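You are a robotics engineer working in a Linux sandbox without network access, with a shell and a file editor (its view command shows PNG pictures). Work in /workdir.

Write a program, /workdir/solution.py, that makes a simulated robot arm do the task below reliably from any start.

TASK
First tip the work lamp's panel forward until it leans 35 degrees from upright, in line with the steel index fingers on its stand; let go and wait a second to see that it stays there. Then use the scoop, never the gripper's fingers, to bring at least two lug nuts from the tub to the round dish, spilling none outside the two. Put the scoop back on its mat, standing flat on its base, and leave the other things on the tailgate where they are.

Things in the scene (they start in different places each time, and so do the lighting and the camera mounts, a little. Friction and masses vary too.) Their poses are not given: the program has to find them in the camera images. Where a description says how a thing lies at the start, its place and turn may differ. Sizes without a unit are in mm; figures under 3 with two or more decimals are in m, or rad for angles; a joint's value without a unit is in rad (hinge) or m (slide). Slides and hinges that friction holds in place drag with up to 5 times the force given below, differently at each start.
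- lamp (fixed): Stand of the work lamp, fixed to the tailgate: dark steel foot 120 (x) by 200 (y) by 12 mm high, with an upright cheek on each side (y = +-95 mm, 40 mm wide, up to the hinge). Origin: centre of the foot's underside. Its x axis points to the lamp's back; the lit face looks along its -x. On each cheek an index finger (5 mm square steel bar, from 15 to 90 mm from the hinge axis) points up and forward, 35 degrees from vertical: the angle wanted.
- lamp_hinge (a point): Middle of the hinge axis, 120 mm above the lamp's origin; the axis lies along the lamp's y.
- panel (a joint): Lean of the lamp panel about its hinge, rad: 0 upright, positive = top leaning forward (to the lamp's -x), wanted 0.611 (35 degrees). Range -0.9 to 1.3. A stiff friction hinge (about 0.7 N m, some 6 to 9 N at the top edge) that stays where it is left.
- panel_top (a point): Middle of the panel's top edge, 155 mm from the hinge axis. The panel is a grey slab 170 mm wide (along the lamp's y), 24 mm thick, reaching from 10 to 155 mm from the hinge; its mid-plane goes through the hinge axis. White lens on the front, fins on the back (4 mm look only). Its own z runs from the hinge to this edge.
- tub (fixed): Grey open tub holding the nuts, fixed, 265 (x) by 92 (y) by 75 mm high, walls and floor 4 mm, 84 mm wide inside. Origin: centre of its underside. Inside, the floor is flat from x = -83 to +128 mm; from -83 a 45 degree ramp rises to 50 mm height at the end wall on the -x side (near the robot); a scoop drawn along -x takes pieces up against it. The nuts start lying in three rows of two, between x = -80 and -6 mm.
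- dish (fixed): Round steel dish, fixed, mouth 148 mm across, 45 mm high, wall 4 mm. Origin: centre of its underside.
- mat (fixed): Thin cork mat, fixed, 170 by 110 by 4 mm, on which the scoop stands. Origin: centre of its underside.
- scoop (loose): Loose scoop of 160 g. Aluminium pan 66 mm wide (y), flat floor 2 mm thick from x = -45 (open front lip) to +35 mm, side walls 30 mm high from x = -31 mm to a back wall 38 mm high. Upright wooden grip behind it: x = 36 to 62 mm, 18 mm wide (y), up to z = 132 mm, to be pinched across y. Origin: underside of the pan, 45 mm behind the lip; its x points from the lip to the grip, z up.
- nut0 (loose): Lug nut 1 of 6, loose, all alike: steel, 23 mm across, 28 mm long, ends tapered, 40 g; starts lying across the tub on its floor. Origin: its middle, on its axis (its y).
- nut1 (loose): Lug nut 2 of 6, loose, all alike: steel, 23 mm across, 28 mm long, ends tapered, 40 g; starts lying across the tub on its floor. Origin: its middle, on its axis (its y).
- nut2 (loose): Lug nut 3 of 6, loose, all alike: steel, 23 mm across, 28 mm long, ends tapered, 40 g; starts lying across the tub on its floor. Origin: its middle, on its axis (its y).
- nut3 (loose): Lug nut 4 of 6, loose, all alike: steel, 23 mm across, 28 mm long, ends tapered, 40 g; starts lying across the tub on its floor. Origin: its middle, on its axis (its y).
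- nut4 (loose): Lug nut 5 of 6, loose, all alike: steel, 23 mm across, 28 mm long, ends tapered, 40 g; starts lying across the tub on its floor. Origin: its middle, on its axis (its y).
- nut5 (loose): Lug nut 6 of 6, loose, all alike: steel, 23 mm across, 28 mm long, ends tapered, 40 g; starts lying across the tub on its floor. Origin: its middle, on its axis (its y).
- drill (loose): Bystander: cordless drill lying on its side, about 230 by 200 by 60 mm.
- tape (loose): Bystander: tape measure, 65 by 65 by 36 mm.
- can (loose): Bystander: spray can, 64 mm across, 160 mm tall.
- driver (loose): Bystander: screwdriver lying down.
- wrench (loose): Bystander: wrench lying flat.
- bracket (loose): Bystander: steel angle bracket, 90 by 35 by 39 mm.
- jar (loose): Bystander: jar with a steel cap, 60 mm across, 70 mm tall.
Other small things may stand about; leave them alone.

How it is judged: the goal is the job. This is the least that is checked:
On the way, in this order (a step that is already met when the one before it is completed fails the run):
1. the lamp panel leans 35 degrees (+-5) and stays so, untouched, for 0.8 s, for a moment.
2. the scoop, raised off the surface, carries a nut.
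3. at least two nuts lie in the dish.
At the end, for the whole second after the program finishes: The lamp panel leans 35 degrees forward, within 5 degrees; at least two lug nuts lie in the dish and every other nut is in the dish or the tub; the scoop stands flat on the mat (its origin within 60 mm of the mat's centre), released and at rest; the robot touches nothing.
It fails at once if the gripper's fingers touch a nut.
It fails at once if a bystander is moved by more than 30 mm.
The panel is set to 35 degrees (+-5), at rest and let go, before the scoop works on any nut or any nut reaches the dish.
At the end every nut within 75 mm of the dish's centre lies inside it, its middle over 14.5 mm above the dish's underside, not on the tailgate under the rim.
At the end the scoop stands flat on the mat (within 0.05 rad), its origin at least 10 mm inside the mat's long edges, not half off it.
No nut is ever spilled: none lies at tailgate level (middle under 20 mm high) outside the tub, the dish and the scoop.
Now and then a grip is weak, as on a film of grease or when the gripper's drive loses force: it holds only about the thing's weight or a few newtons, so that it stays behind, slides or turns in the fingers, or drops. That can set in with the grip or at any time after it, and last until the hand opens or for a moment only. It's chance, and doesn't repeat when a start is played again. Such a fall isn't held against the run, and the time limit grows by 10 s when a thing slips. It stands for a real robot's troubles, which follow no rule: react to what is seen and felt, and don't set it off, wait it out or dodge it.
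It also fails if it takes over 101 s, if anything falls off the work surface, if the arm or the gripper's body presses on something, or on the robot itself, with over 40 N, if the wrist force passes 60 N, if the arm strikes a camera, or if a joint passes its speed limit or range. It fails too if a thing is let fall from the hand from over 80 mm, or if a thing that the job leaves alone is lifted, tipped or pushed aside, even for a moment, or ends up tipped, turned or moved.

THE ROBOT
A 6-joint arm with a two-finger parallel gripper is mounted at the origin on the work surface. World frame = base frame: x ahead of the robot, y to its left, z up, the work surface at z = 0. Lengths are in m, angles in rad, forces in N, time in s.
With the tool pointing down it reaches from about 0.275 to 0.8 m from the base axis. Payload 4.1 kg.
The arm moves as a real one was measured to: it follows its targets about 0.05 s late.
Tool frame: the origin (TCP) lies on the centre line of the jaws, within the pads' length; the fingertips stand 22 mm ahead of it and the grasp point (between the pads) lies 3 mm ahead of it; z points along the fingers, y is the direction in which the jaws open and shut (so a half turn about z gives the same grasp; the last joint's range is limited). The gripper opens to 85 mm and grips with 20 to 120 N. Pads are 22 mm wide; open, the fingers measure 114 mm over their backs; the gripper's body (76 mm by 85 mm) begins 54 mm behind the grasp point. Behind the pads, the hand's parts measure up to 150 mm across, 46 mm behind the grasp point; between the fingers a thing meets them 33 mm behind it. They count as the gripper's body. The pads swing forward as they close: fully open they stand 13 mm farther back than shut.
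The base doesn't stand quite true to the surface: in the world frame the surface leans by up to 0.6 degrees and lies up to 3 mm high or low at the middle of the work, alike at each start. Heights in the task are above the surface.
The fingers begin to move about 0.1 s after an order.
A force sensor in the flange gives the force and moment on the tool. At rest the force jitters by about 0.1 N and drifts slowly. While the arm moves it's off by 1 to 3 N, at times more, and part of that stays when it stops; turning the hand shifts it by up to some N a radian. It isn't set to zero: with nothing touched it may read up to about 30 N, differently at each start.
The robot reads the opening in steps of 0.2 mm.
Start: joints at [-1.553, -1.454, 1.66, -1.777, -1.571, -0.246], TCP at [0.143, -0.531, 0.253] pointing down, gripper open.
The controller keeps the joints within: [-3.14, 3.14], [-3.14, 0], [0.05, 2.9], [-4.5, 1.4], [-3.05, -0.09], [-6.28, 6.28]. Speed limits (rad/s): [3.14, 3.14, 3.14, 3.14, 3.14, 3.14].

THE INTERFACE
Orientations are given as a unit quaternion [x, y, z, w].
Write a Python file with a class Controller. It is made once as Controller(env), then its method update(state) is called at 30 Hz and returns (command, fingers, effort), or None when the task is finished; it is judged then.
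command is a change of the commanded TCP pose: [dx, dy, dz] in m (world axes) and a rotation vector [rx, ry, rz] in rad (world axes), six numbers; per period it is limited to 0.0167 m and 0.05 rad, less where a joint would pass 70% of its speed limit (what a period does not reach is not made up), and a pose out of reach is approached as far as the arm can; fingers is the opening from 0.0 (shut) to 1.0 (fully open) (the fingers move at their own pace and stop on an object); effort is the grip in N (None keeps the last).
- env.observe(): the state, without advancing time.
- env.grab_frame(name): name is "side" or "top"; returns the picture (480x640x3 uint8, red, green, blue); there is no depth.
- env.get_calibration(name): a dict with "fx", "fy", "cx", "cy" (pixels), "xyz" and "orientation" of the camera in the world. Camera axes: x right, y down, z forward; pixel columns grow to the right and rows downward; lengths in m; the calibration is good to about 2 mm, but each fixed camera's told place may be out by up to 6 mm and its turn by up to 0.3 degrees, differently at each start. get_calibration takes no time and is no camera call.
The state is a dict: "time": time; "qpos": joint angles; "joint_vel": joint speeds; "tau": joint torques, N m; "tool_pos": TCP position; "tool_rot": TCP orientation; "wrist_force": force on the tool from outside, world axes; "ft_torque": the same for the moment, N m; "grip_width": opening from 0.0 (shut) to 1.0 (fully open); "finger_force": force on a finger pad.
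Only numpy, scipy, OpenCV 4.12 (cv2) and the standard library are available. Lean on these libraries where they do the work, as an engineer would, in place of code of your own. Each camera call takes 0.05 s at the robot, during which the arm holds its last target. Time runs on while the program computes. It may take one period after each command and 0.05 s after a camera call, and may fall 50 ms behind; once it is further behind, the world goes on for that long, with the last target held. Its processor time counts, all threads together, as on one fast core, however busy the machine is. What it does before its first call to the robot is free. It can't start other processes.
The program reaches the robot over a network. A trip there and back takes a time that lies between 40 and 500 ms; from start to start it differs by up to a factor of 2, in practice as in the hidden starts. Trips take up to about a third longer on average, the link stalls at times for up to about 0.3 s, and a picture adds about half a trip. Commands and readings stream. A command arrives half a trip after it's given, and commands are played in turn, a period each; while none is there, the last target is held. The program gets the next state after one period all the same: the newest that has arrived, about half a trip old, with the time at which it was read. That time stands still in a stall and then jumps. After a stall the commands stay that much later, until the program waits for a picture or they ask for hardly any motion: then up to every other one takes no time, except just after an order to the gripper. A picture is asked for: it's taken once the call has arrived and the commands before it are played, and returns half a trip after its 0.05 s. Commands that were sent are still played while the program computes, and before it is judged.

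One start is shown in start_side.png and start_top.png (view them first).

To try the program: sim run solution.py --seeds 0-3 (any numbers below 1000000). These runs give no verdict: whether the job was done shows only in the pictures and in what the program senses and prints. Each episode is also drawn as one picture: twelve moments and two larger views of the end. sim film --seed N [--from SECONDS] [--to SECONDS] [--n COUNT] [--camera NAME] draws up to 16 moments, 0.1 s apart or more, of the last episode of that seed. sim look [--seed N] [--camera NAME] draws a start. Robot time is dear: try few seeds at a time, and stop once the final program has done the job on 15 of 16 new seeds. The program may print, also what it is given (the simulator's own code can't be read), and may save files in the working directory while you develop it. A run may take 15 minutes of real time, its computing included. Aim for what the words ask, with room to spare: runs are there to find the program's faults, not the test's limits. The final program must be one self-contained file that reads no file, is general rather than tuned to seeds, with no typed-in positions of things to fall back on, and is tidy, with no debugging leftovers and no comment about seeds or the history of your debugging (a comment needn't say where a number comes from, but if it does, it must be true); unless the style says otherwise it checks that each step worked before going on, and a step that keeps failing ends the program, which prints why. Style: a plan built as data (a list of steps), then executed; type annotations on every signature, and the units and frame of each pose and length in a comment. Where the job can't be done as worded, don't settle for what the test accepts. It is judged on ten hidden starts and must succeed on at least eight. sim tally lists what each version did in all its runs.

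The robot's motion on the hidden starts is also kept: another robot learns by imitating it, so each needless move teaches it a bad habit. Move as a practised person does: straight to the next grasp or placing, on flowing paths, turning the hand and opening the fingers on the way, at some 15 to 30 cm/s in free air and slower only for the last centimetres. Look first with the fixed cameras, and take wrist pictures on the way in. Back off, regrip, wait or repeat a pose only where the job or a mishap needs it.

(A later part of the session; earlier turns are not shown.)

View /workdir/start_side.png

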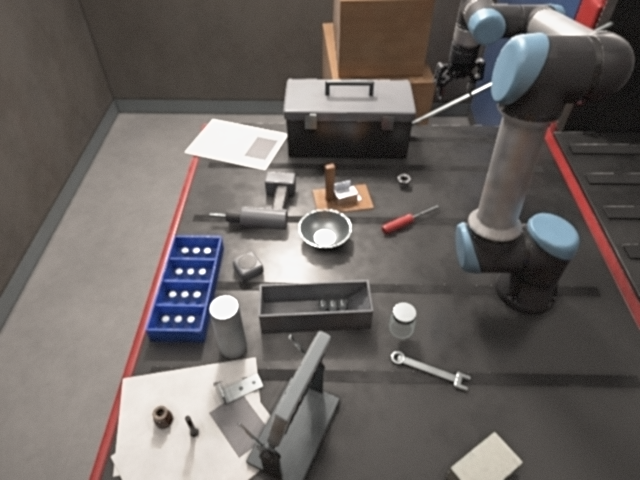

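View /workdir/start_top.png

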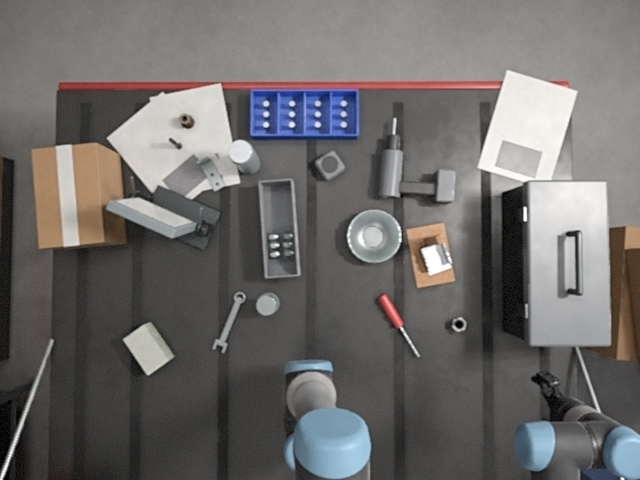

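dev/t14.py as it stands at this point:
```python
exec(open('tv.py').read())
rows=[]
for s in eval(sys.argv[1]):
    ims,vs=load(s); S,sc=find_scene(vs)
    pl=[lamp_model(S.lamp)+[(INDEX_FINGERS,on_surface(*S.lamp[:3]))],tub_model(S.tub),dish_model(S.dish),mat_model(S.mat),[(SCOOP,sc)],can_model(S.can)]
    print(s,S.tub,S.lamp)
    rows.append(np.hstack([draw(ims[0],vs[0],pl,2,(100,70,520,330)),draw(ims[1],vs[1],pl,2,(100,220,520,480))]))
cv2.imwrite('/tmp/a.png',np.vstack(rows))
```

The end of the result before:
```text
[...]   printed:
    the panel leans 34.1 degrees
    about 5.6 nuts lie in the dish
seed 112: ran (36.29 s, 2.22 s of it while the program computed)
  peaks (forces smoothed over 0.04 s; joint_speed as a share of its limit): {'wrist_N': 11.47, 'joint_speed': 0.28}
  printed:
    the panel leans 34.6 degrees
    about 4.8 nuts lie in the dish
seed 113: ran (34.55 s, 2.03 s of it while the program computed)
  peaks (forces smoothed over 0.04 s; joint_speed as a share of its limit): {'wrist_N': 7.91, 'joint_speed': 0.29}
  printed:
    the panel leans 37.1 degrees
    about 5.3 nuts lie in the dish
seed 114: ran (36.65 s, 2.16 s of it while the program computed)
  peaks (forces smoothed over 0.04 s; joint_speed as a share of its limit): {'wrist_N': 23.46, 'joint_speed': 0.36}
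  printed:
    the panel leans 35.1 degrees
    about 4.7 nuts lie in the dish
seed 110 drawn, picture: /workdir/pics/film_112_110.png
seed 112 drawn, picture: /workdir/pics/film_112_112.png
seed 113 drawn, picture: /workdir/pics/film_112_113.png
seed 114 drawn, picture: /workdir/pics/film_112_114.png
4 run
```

```bash
cd /workdir; cat > dev/ends.py <<'E'
import cv2,sys,glob,numpy as np
o=[]
for s in sys.argv[1:]:
    f=max(glob.glob(f'/workdir/pics/film_*_{s}.png'),key=lambda f:int(f.split('_')[1])); im=cv2.imread(f)[675:]
    a=np.hstack([cv2.resize(im[70:330,100:500],None,fx=2,fy=2,interpolation=cv2.INTER_CUBIC),cv2.resize(im[130:390,720:1100],None,fx=2,fy=2,interpolation=cv2.INTER_CUBIC)]); cv2.putText(a,s,(4,24),0,.9,(0,255,255),2); o.append(a)
cv2.imwrite('/tmp/a.png',np.vstack(o))
E
python3 dev/ends.py 110 112 113 114; sim run solution.py --seeds 115-118
```

View /tmp/a.png

```text
seed 115: ran (41.05 s, 2.69 s of it while the program computed)
  peaks (forces smoothed over 0.04 s; joint_speed as a share of its limit): {'wrist_N': 8.98, 'joint_speed': 0.6}
  printed:
    the panel leans 35.2 degrees
    14.4 s, pick up the scoop: the grip has gone weak
    about 5.0 nuts lie in the dish
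seed 116: ran (32.3 s, 2.25 s of it while the program computed)
  peaks (forces smoothed over 0.04 s; joint_speed as a share of its limit): {'wrist_N': 9.15, 'joint_speed': 0.28}
  printed:
    the panel leans 34.2 degrees
    about 3.2 nuts lie in the dish
seed 117: ran (34.79 s, 1.97 s of it while the program computed)
  peaks (forces smoothed over 0.04 s; joint_speed as a share of its limit): {'wrist_N': 8.96, 'joint_speed': 0.29}
  printed:
    the panel leans 34.7 degrees
    about 5.3 nuts lie in the dish
seed 118: ran (36.44 s, 2.11 s of it while the program computed)
  peaks (forces smoothed over 0.04 s; joint_speed as a share of its limit): {'wrist_N': 8.82, 'joint_speed': 0.28}
  printed:
    the panel leans 35.0 degrees
    about 3.0 nuts lie in the dish
seed 115 drawn, picture: /workdir/pics/film_116_115.png
seed 116 drawn, picture: /workdir/pics/film_116_116.png
seed 117 drawn, picture: /workdir/pics/film_116_117.png
seed 118 drawn, picture: /workdir/pics/film_116_118.png
4 run
```

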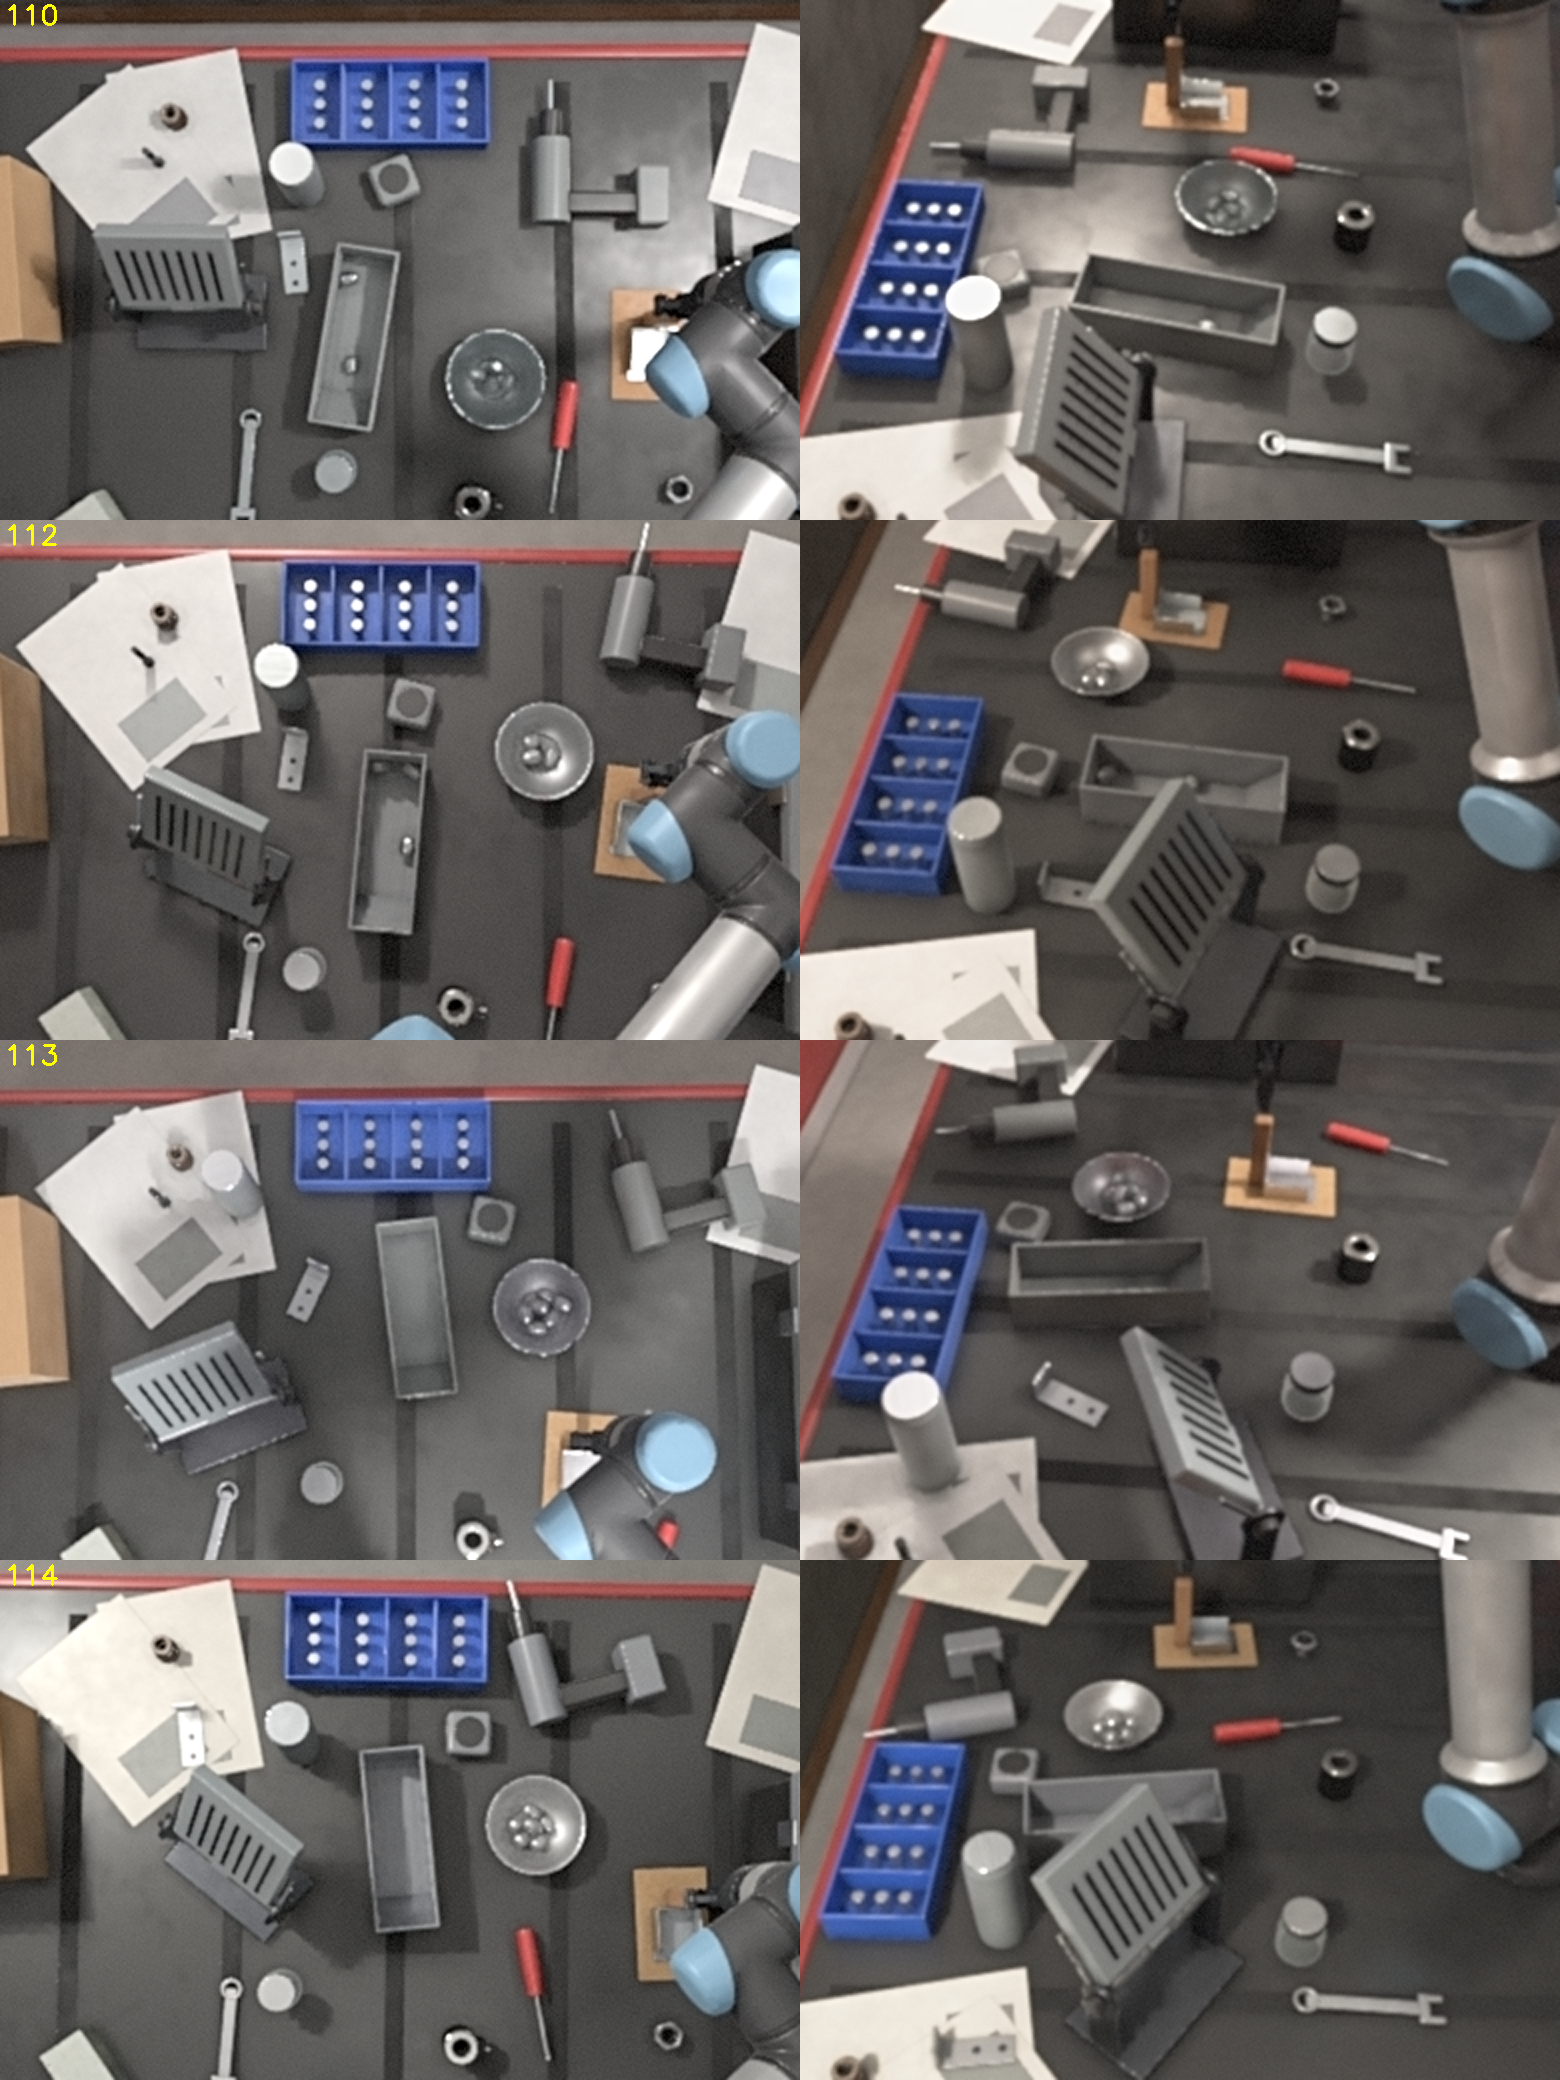

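```bash
cd /workdir; python3 dev/ends.py 115 116 117 118; sim run solution.py --seeds 119-122
```

View /tmp/a.png

```text
seed 119: ran (35.73 s, 2.12 s of it while the program computed)
  peaks (forces smoothed over 0.04 s; joint_speed as a share of its limit): {'wrist_N': 7.97, 'joint_speed': 0.28}
  printed:
    the panel leans 33.4 degrees
    about 4.0 nuts lie in the dish
seed 120: ran (36.26 s, 2.1 s of it while the program computed)
  peaks (forces smoothed over 0.04 s; joint_speed as a share of its limit): {'wrist_N': 19.22, 'joint_speed': 0.35}
  printed:
    the panel leans 33.9 degrees
    about 5.0 nuts lie in the dish
seed 121: ran (33.98 s, 2.23 s of it while the program computed)
  peaks (forces smoothed over 0.04 s; joint_speed as a share of its limit): {'wrist_N': 19.97, 'joint_speed': 0.35}
  printed:
    the panel leans 34.6 degrees
    about 3.4 nuts lie in the dish
seed 122: ran (37.74 s, 2.1 s of it while the program computed)
  peaks (forces smoothed over 0.04 s; joint_speed as a share of its limit): {'wrist_N': 10.53, 'joint_speed': 0.28}
  printed:
    the panel leans 34.0 degrees
    about 2.4 nuts lie in the dish
seed 119 drawn, picture: /workdir/pics/film_120_119.png
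seed 120 drawn, picture: /workdir/pics/film_120_120.png
seed 121 drawn, picture: /workdir/pics/film_120_121.png
seed 122 drawn, picture: /workdir/pics/film_120_122.png
4 run
```

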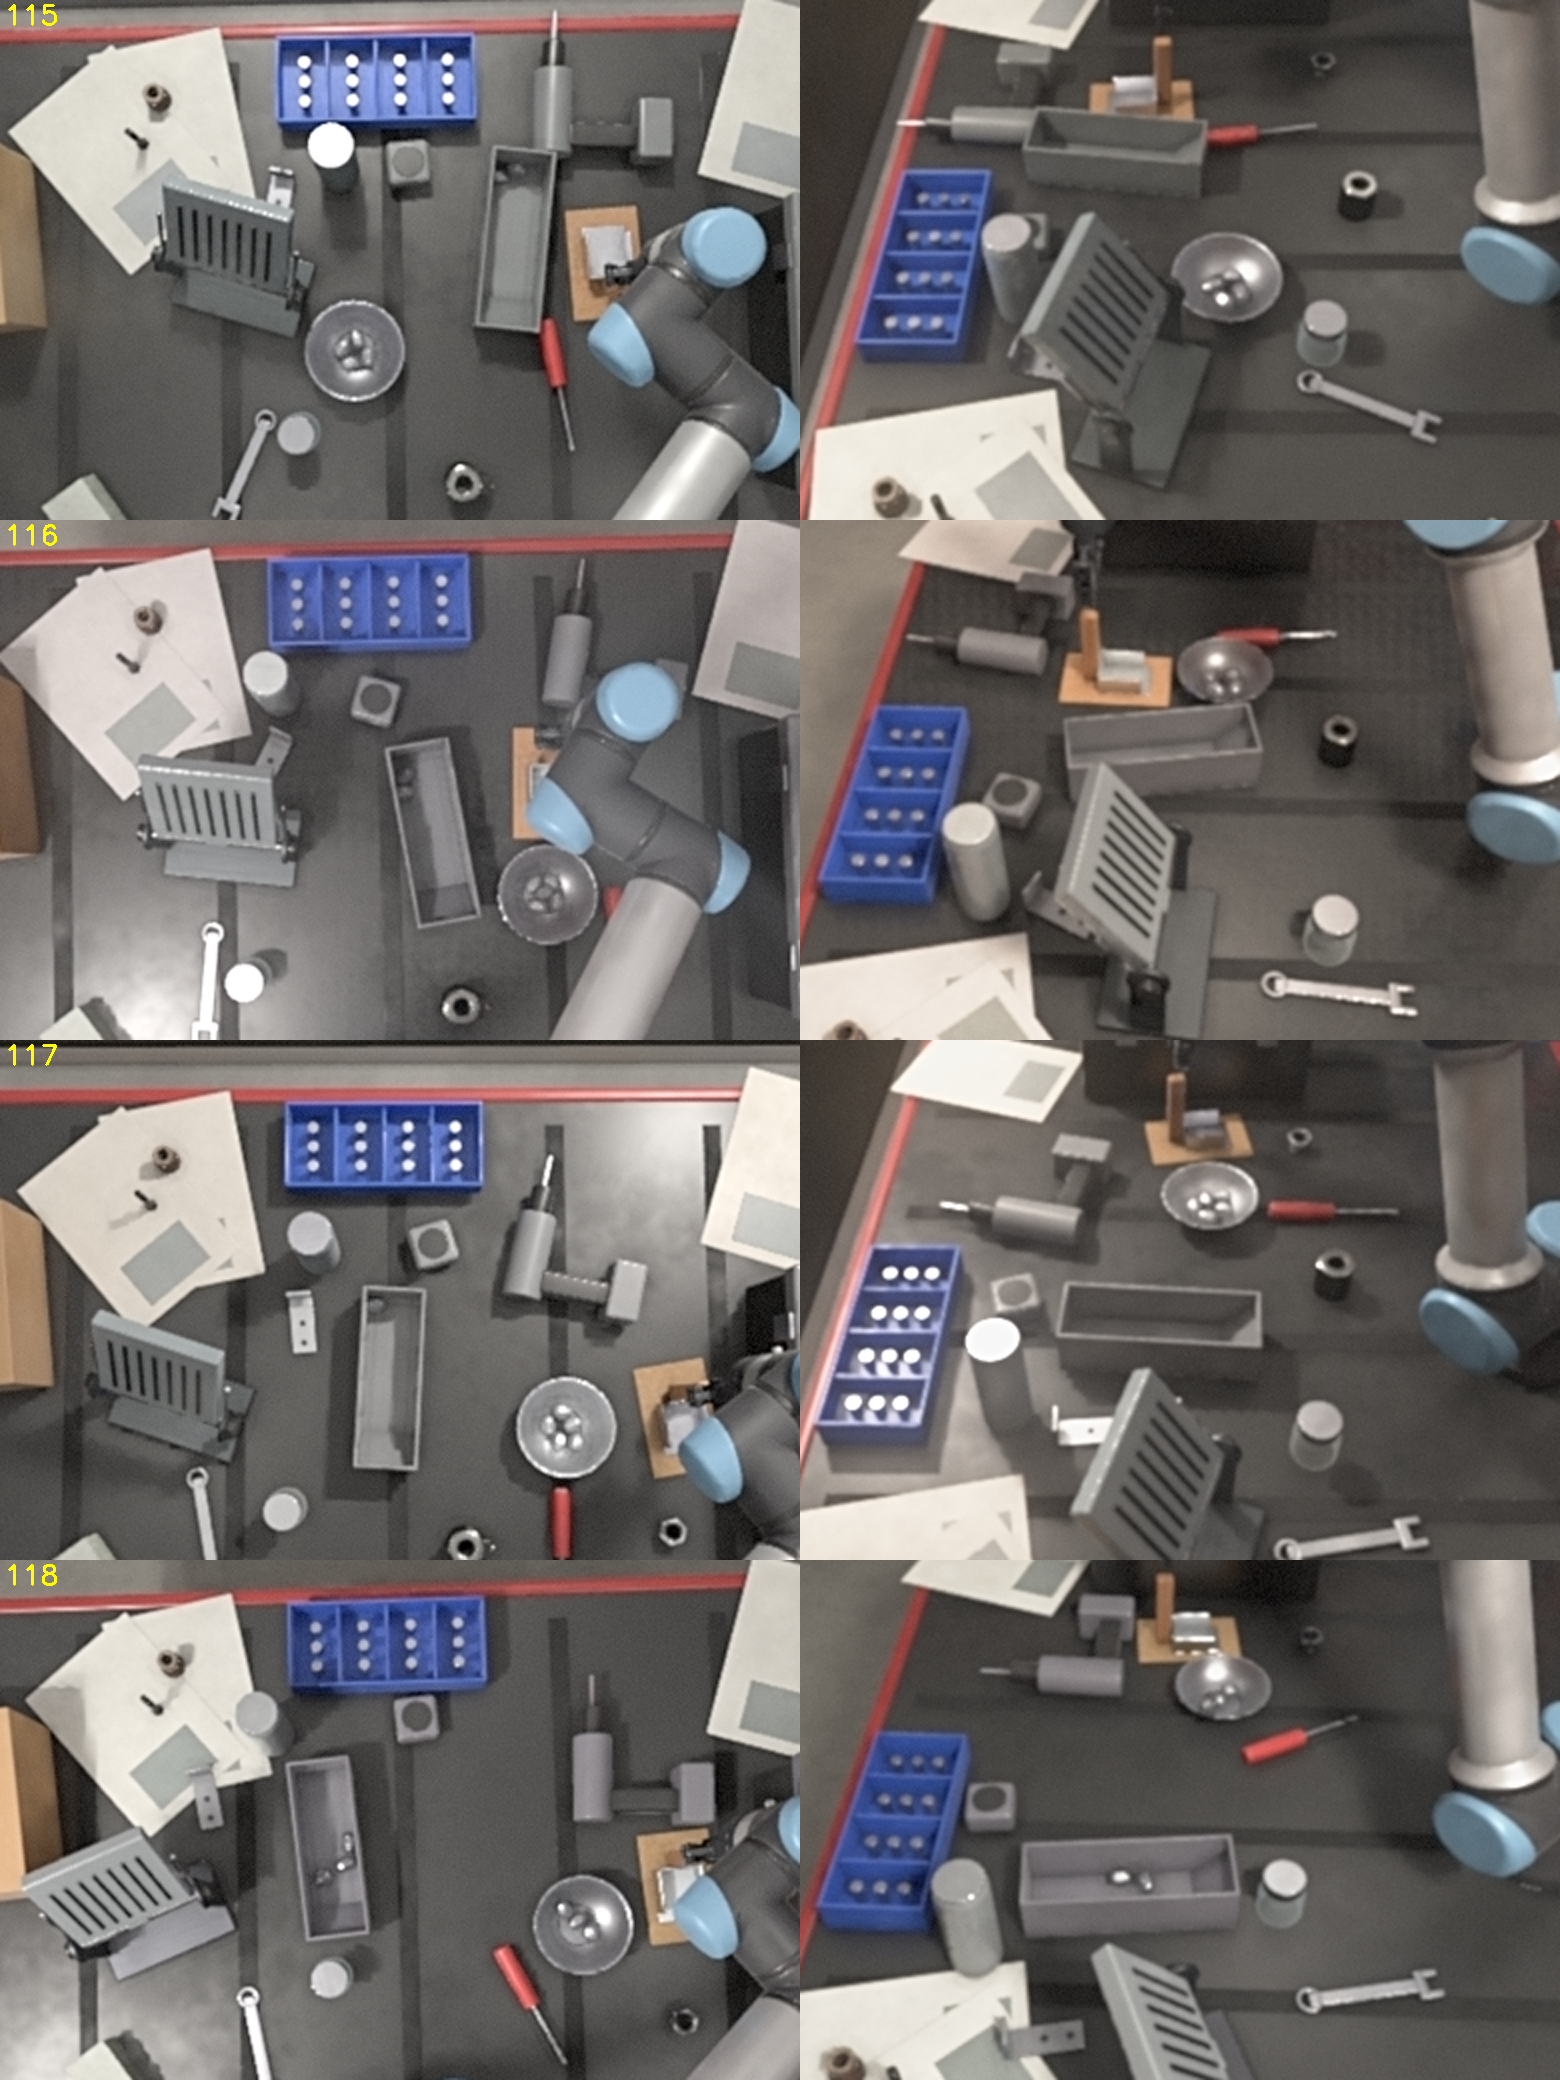

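```bash
cd /workdir; python3 dev/ends.py 119 120 121 122; sim run solution.py --seeds 123-127
```

View /tmp/a.png

```text
seed 123: ran (36.89 s, 2.38 s of it while the program computed)
  peaks (forces smoothed over 0.04 s; joint_speed as a share of its limit): {'wrist_N': 6.88, 'joint_speed': 0.33}
  printed:
    the panel leans 35.5 degrees
    about 3.4 nuts lie in the dish
seed 124: ran (34.91 s, 2.24 s of it while the program computed)
  peaks (forces smoothed over 0.04 s; joint_speed as a share of its limit): {'wrist_N': 7.92, 'joint_speed': 0.31}
  printed:
    the panel leans 34.8 degrees
    about 4.1 nuts lie in the dish
seed 125: ran (35.81 s, 2.2 s of it while the program computed)
  peaks (forces smoothed over 0.04 s; joint_speed as a share of its limit): {'wrist_N': 11.92, 'joint_speed': 0.38}
  printed:
    the panel leans 34.4 degrees
    about 3.6 nuts lie in the dish
seed 126: ran (34.74 s, 2.17 s of it while the program computed)
  peaks (forces smoothed over 0.04 s; joint_speed as a share of its limit): {'wrist_N': 8.67, 'joint_speed': 0.37}
  printed:
    the panel leans 35.3 degrees
    about 5.6 nuts lie in the dish
seed 127: ran (33.89 s, 1.78 s of it while the program computed)
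  peaks (forces smoothed over 0.04 s; joint_speed as a share of its limit): {'wrist_N': 7.98, 'joint_speed': 0.32}
  printed:
    the panel leans 34.8 degrees
    about 5.3 nuts lie in the dish
seed 123 drawn, picture: /workdir/pics/film_125_123.png
seed 124 drawn, picture: /workdir/pics/film_125_124.png
seed 125 drawn, picture: /workdir/pics/film_125_125.png
seed 126 drawn, picture: /workdir/pics/film_125_126.png
seed 127 drawn, picture: /workdir/pics/film_125_127.png
5 run
```

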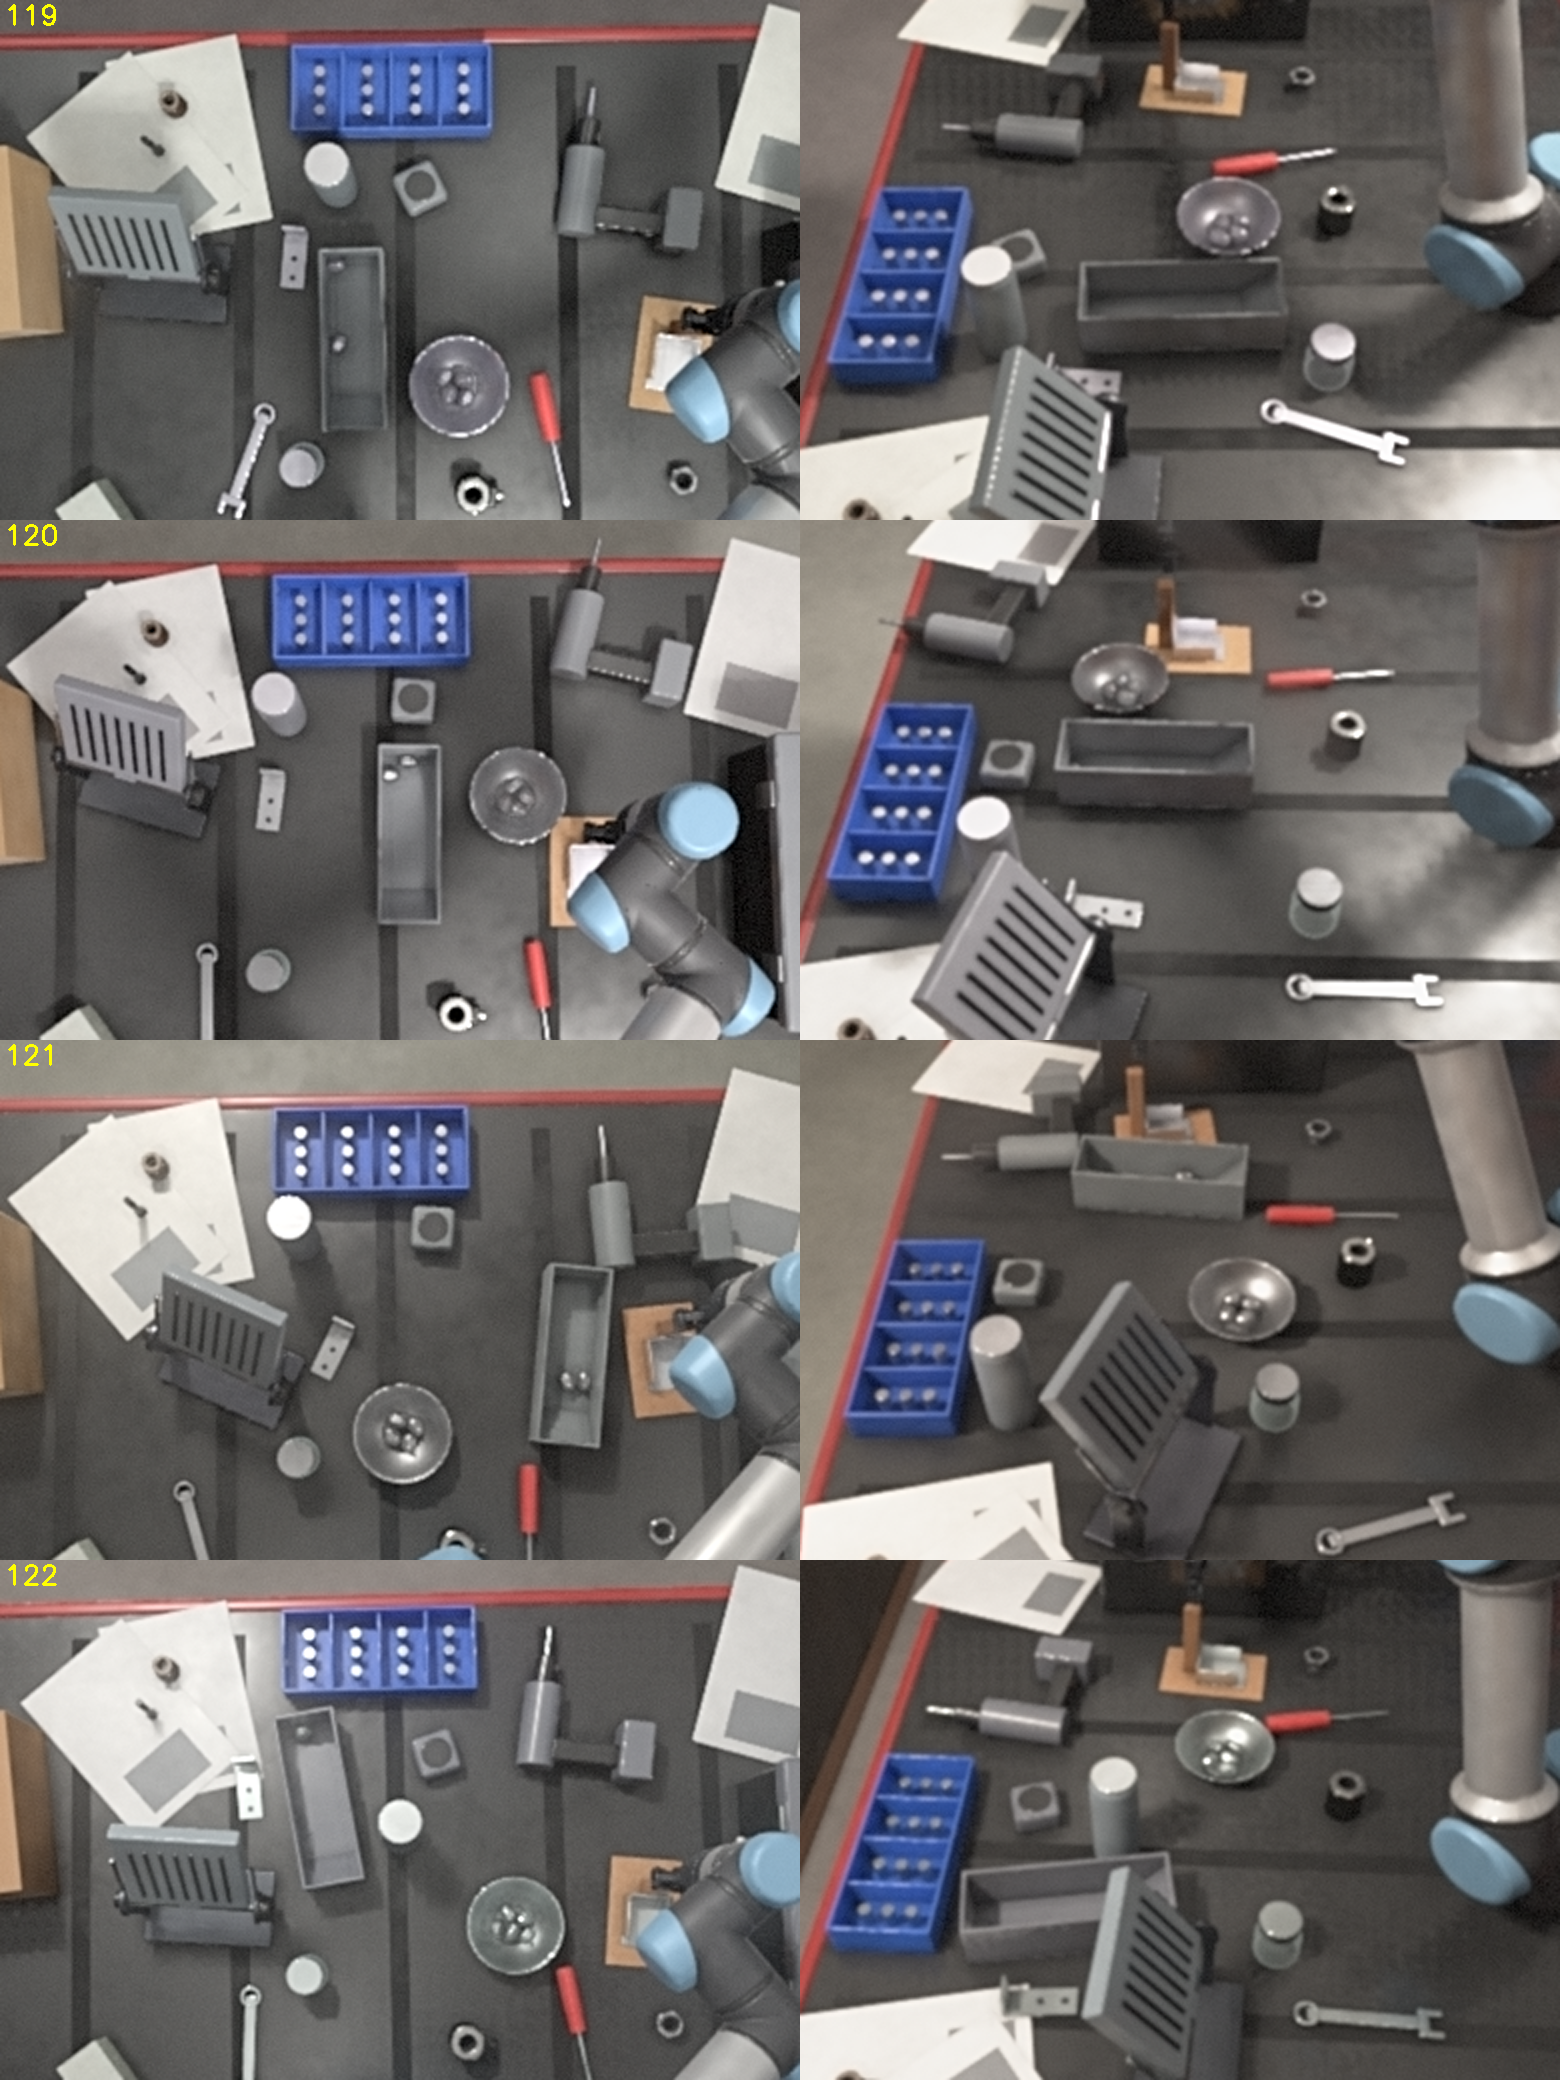

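```bash
cd /workdir; python3 dev/ends.py 123 124 125 126 127; sim tally | tail -14; md5sum solution.py; grep -n -i "seed\|debug\|open(\|pickle" solution.py; grep -n "print(" solution.py; python3 - <<'P'
import ast,re
s=open('solution.py').read(); t=ast.parse(s)
for n in ast.walk(t):
    if isinstance(n,ast.FunctionDef) and (n.returns is None or any(a.annotation is None and a.arg!='self' for a in n.args.args)): print('noann',n.name)
names=[n.name for n in ast.walk(t) if isinstance(n,(ast.FunctionDef,ast.ClassDef))]+[x.id for n in t.body if isinstance(n,ast.Assign) for y in n.targets for x in ast.walk(y) if isinstance(x,ast.Name)]
print([n for n in names if len(re.findall(r'\b'+n+r'\b',s))<2], s.count('\n'))
P
```

View /tmp/a.png

```text
versions 1-6: 77 runs
version 7, exp.py: 4 runs, on seeds 0-1,10-11; peak wrist force 66 N, highest fall 57 mm, largest shift of a thing to be left alone 0 mm
version 8, exp.py: 4 runs, on seeds 12-15; peak wrist force 63 N, highest fall 64 mm, largest shift of a thing to be left alone 6 mm
version 9, exp.py: 3 runs, on seeds 12-13,15; peak wrist force 53 N, highest fall 79 mm, largest shift of a thing to be left alone 3 mm
version 10, exp.py: 2 runs, on seeds 16-17; peak wrist force 15 N, highest fall 49 mm, largest shift of a thing to be left alone 0 mm
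version 11, solution.py: 4 runs, on seeds 100-103; peak wrist force 11 N, highest fall 33 mm, largest shift of a thing to be left alone 0 mm
version 12, exp.py: 1 runs, on seeds 103; peak wrist force 15 N, highest fall 24 mm, largest shift of a thing to be left alone 0 mm
version 13, exp.py: 3 runs, on seeds 8,103-104; peak wrist force 13 N, highest fall 39 mm, largest shift of a thing to be left alone 0 mm
version 14, solution.py: 4 runs, on seeds 104-107; peak wrist force 13 N, highest fall 38 mm, largest shift of a thing to be left alone 0 mm
version 15, exp.py: 1 runs, on seeds 104; peak wrist force 13 N, highest fall 28 mm, largest shift of a thing to be left alone 0 mm
version 16, solution.py: 4 runs, on seeds 108-111; peak wrist force 11 N, highest fall 27 mm, largest shift of a thing to be left alone 0 mm
version 17, exp.py: 1 runs, on seeds 104; peak wrist force 13 N, highest fall 33 mm, largest shift of a thing to be left alone 0 mm
version 18, solution.py as it stands: 17 runs, on seeds 110,112-127; peak wrist force 24 N, highest fall 40 mm, largest shift of a thing to be left alone 0 mm
84cf842ba46a25c2503882adea60ec50  solution.py
1156:        print(f"the panel leans {np.degrees(lean):.1f} degrees")
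1413:        print(f"about {count:.1f} nuts lie in the dish")
1593:                print(f"{self.arm.state['time']:.1f} s, {name}: {error}")
1598:                    print(f"giving up: '{name}' keeps failing ({error})")
['Controller', 'update'] 1603
```

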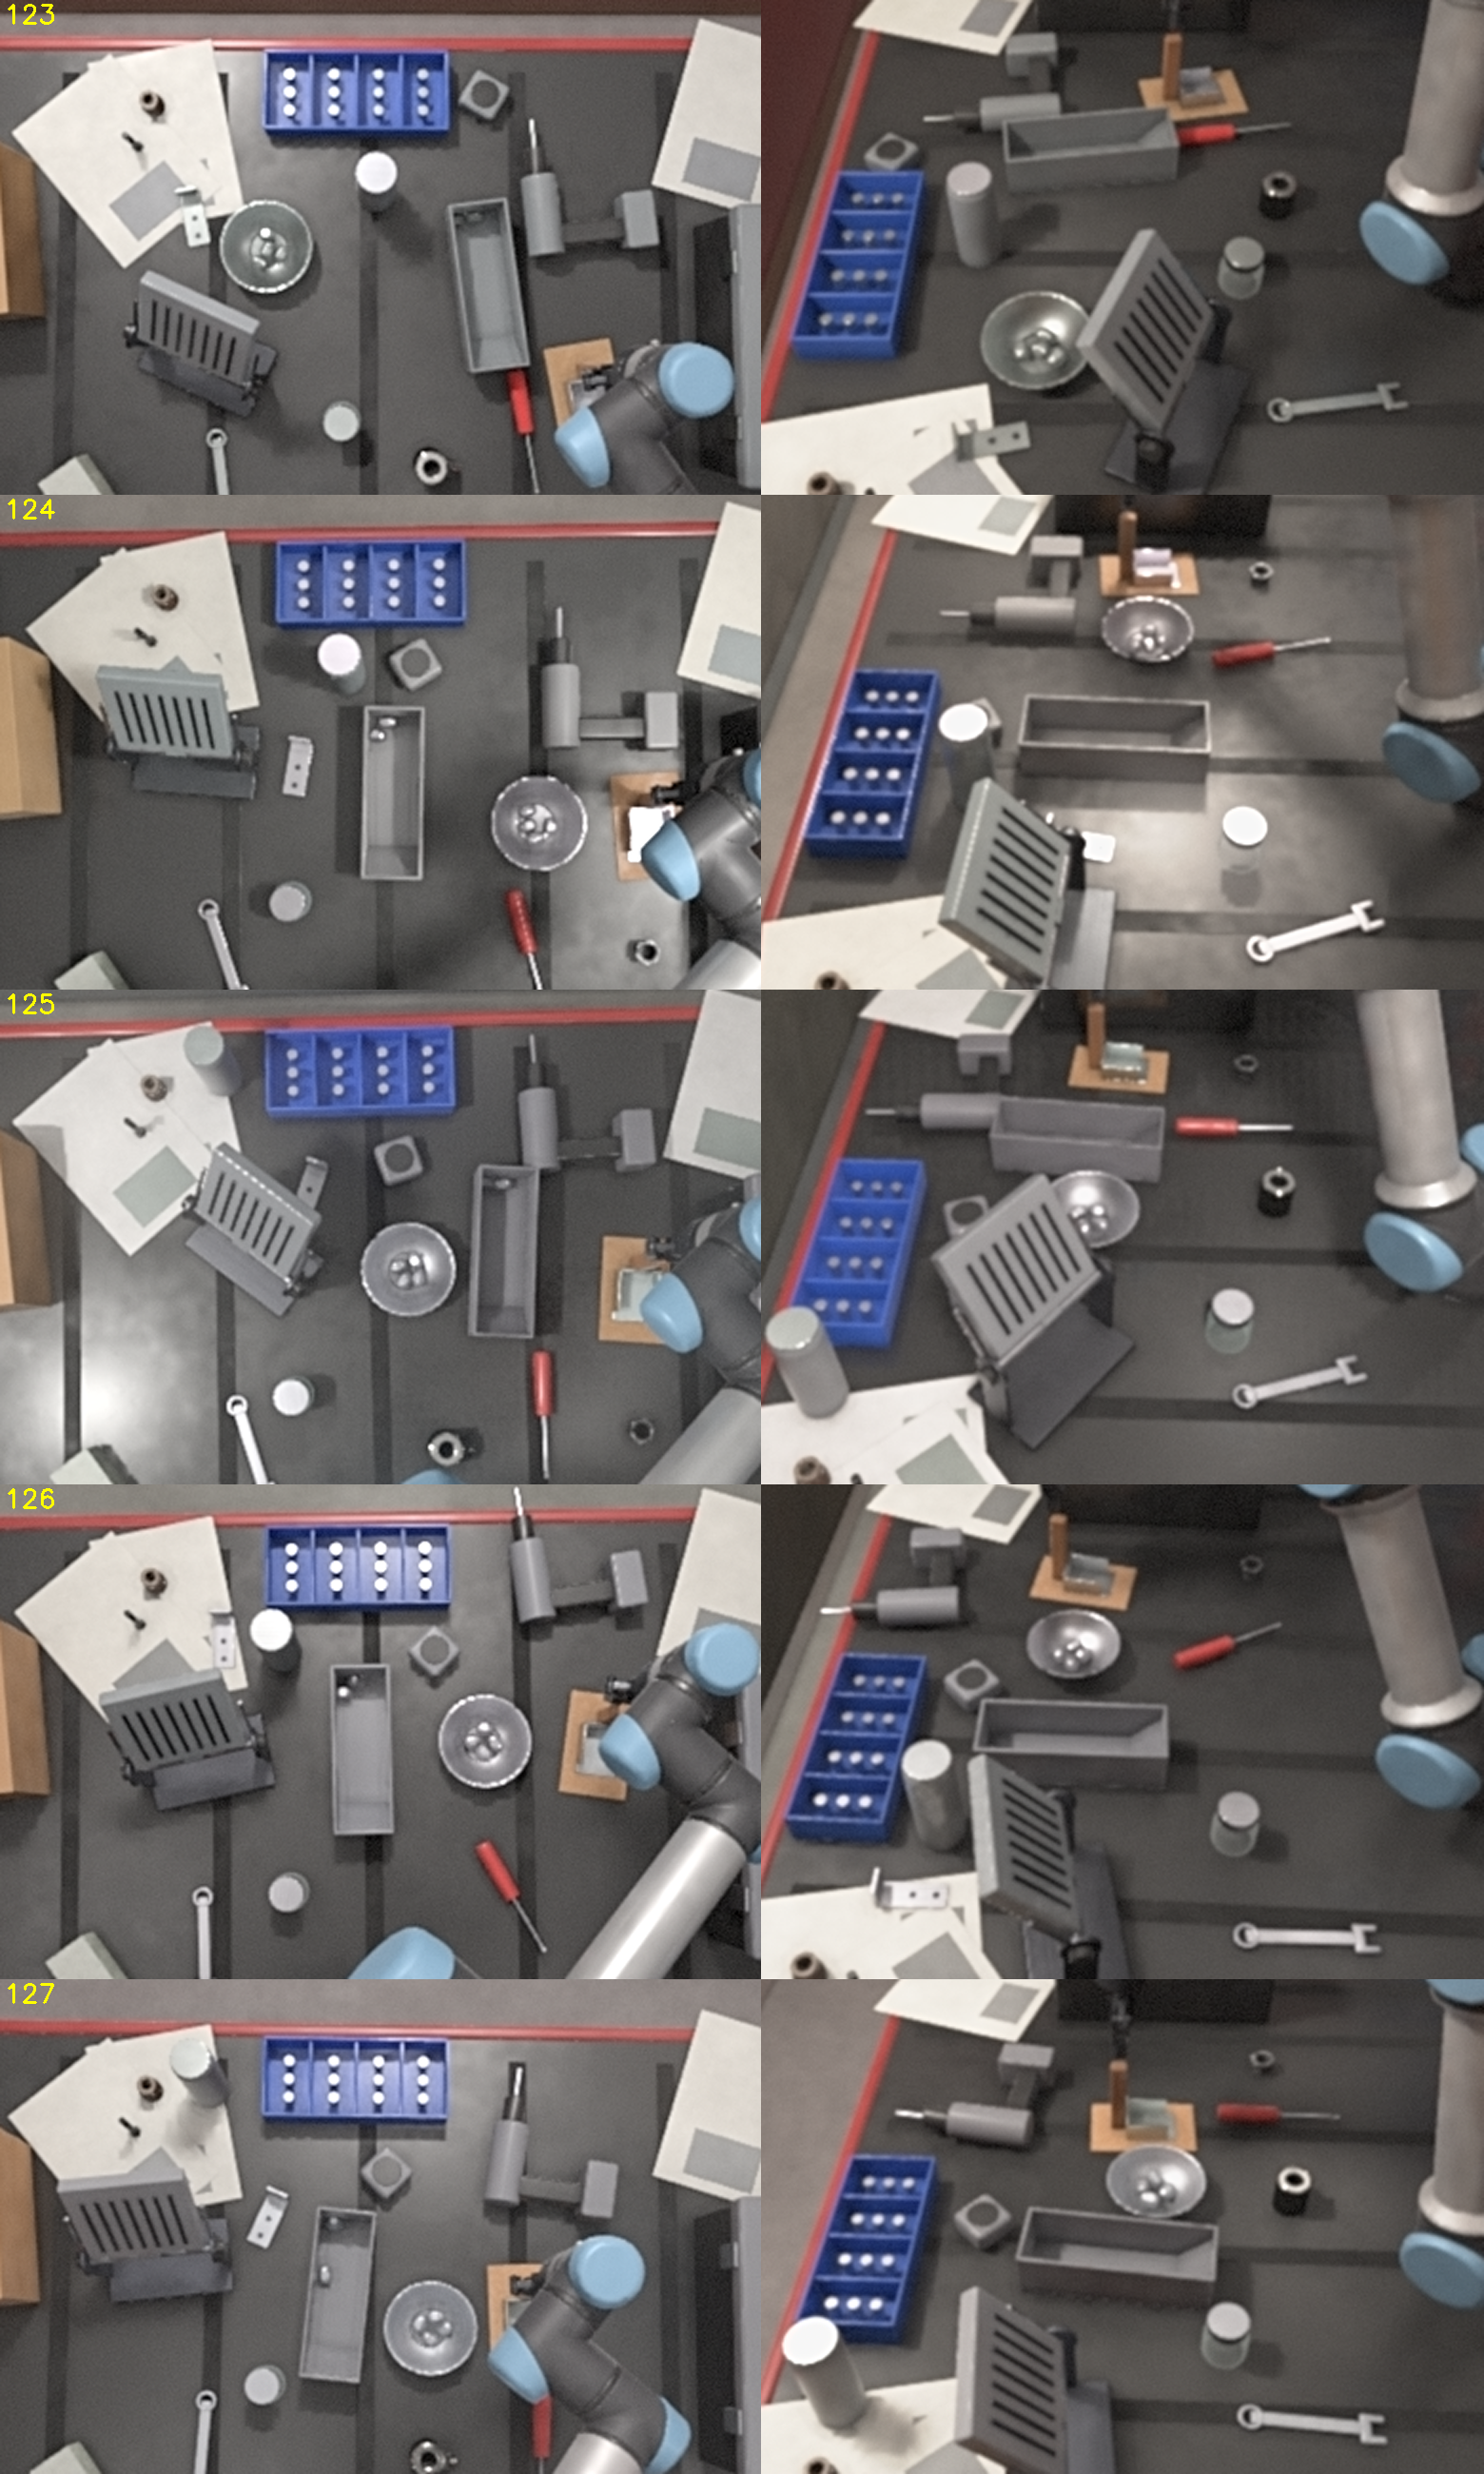

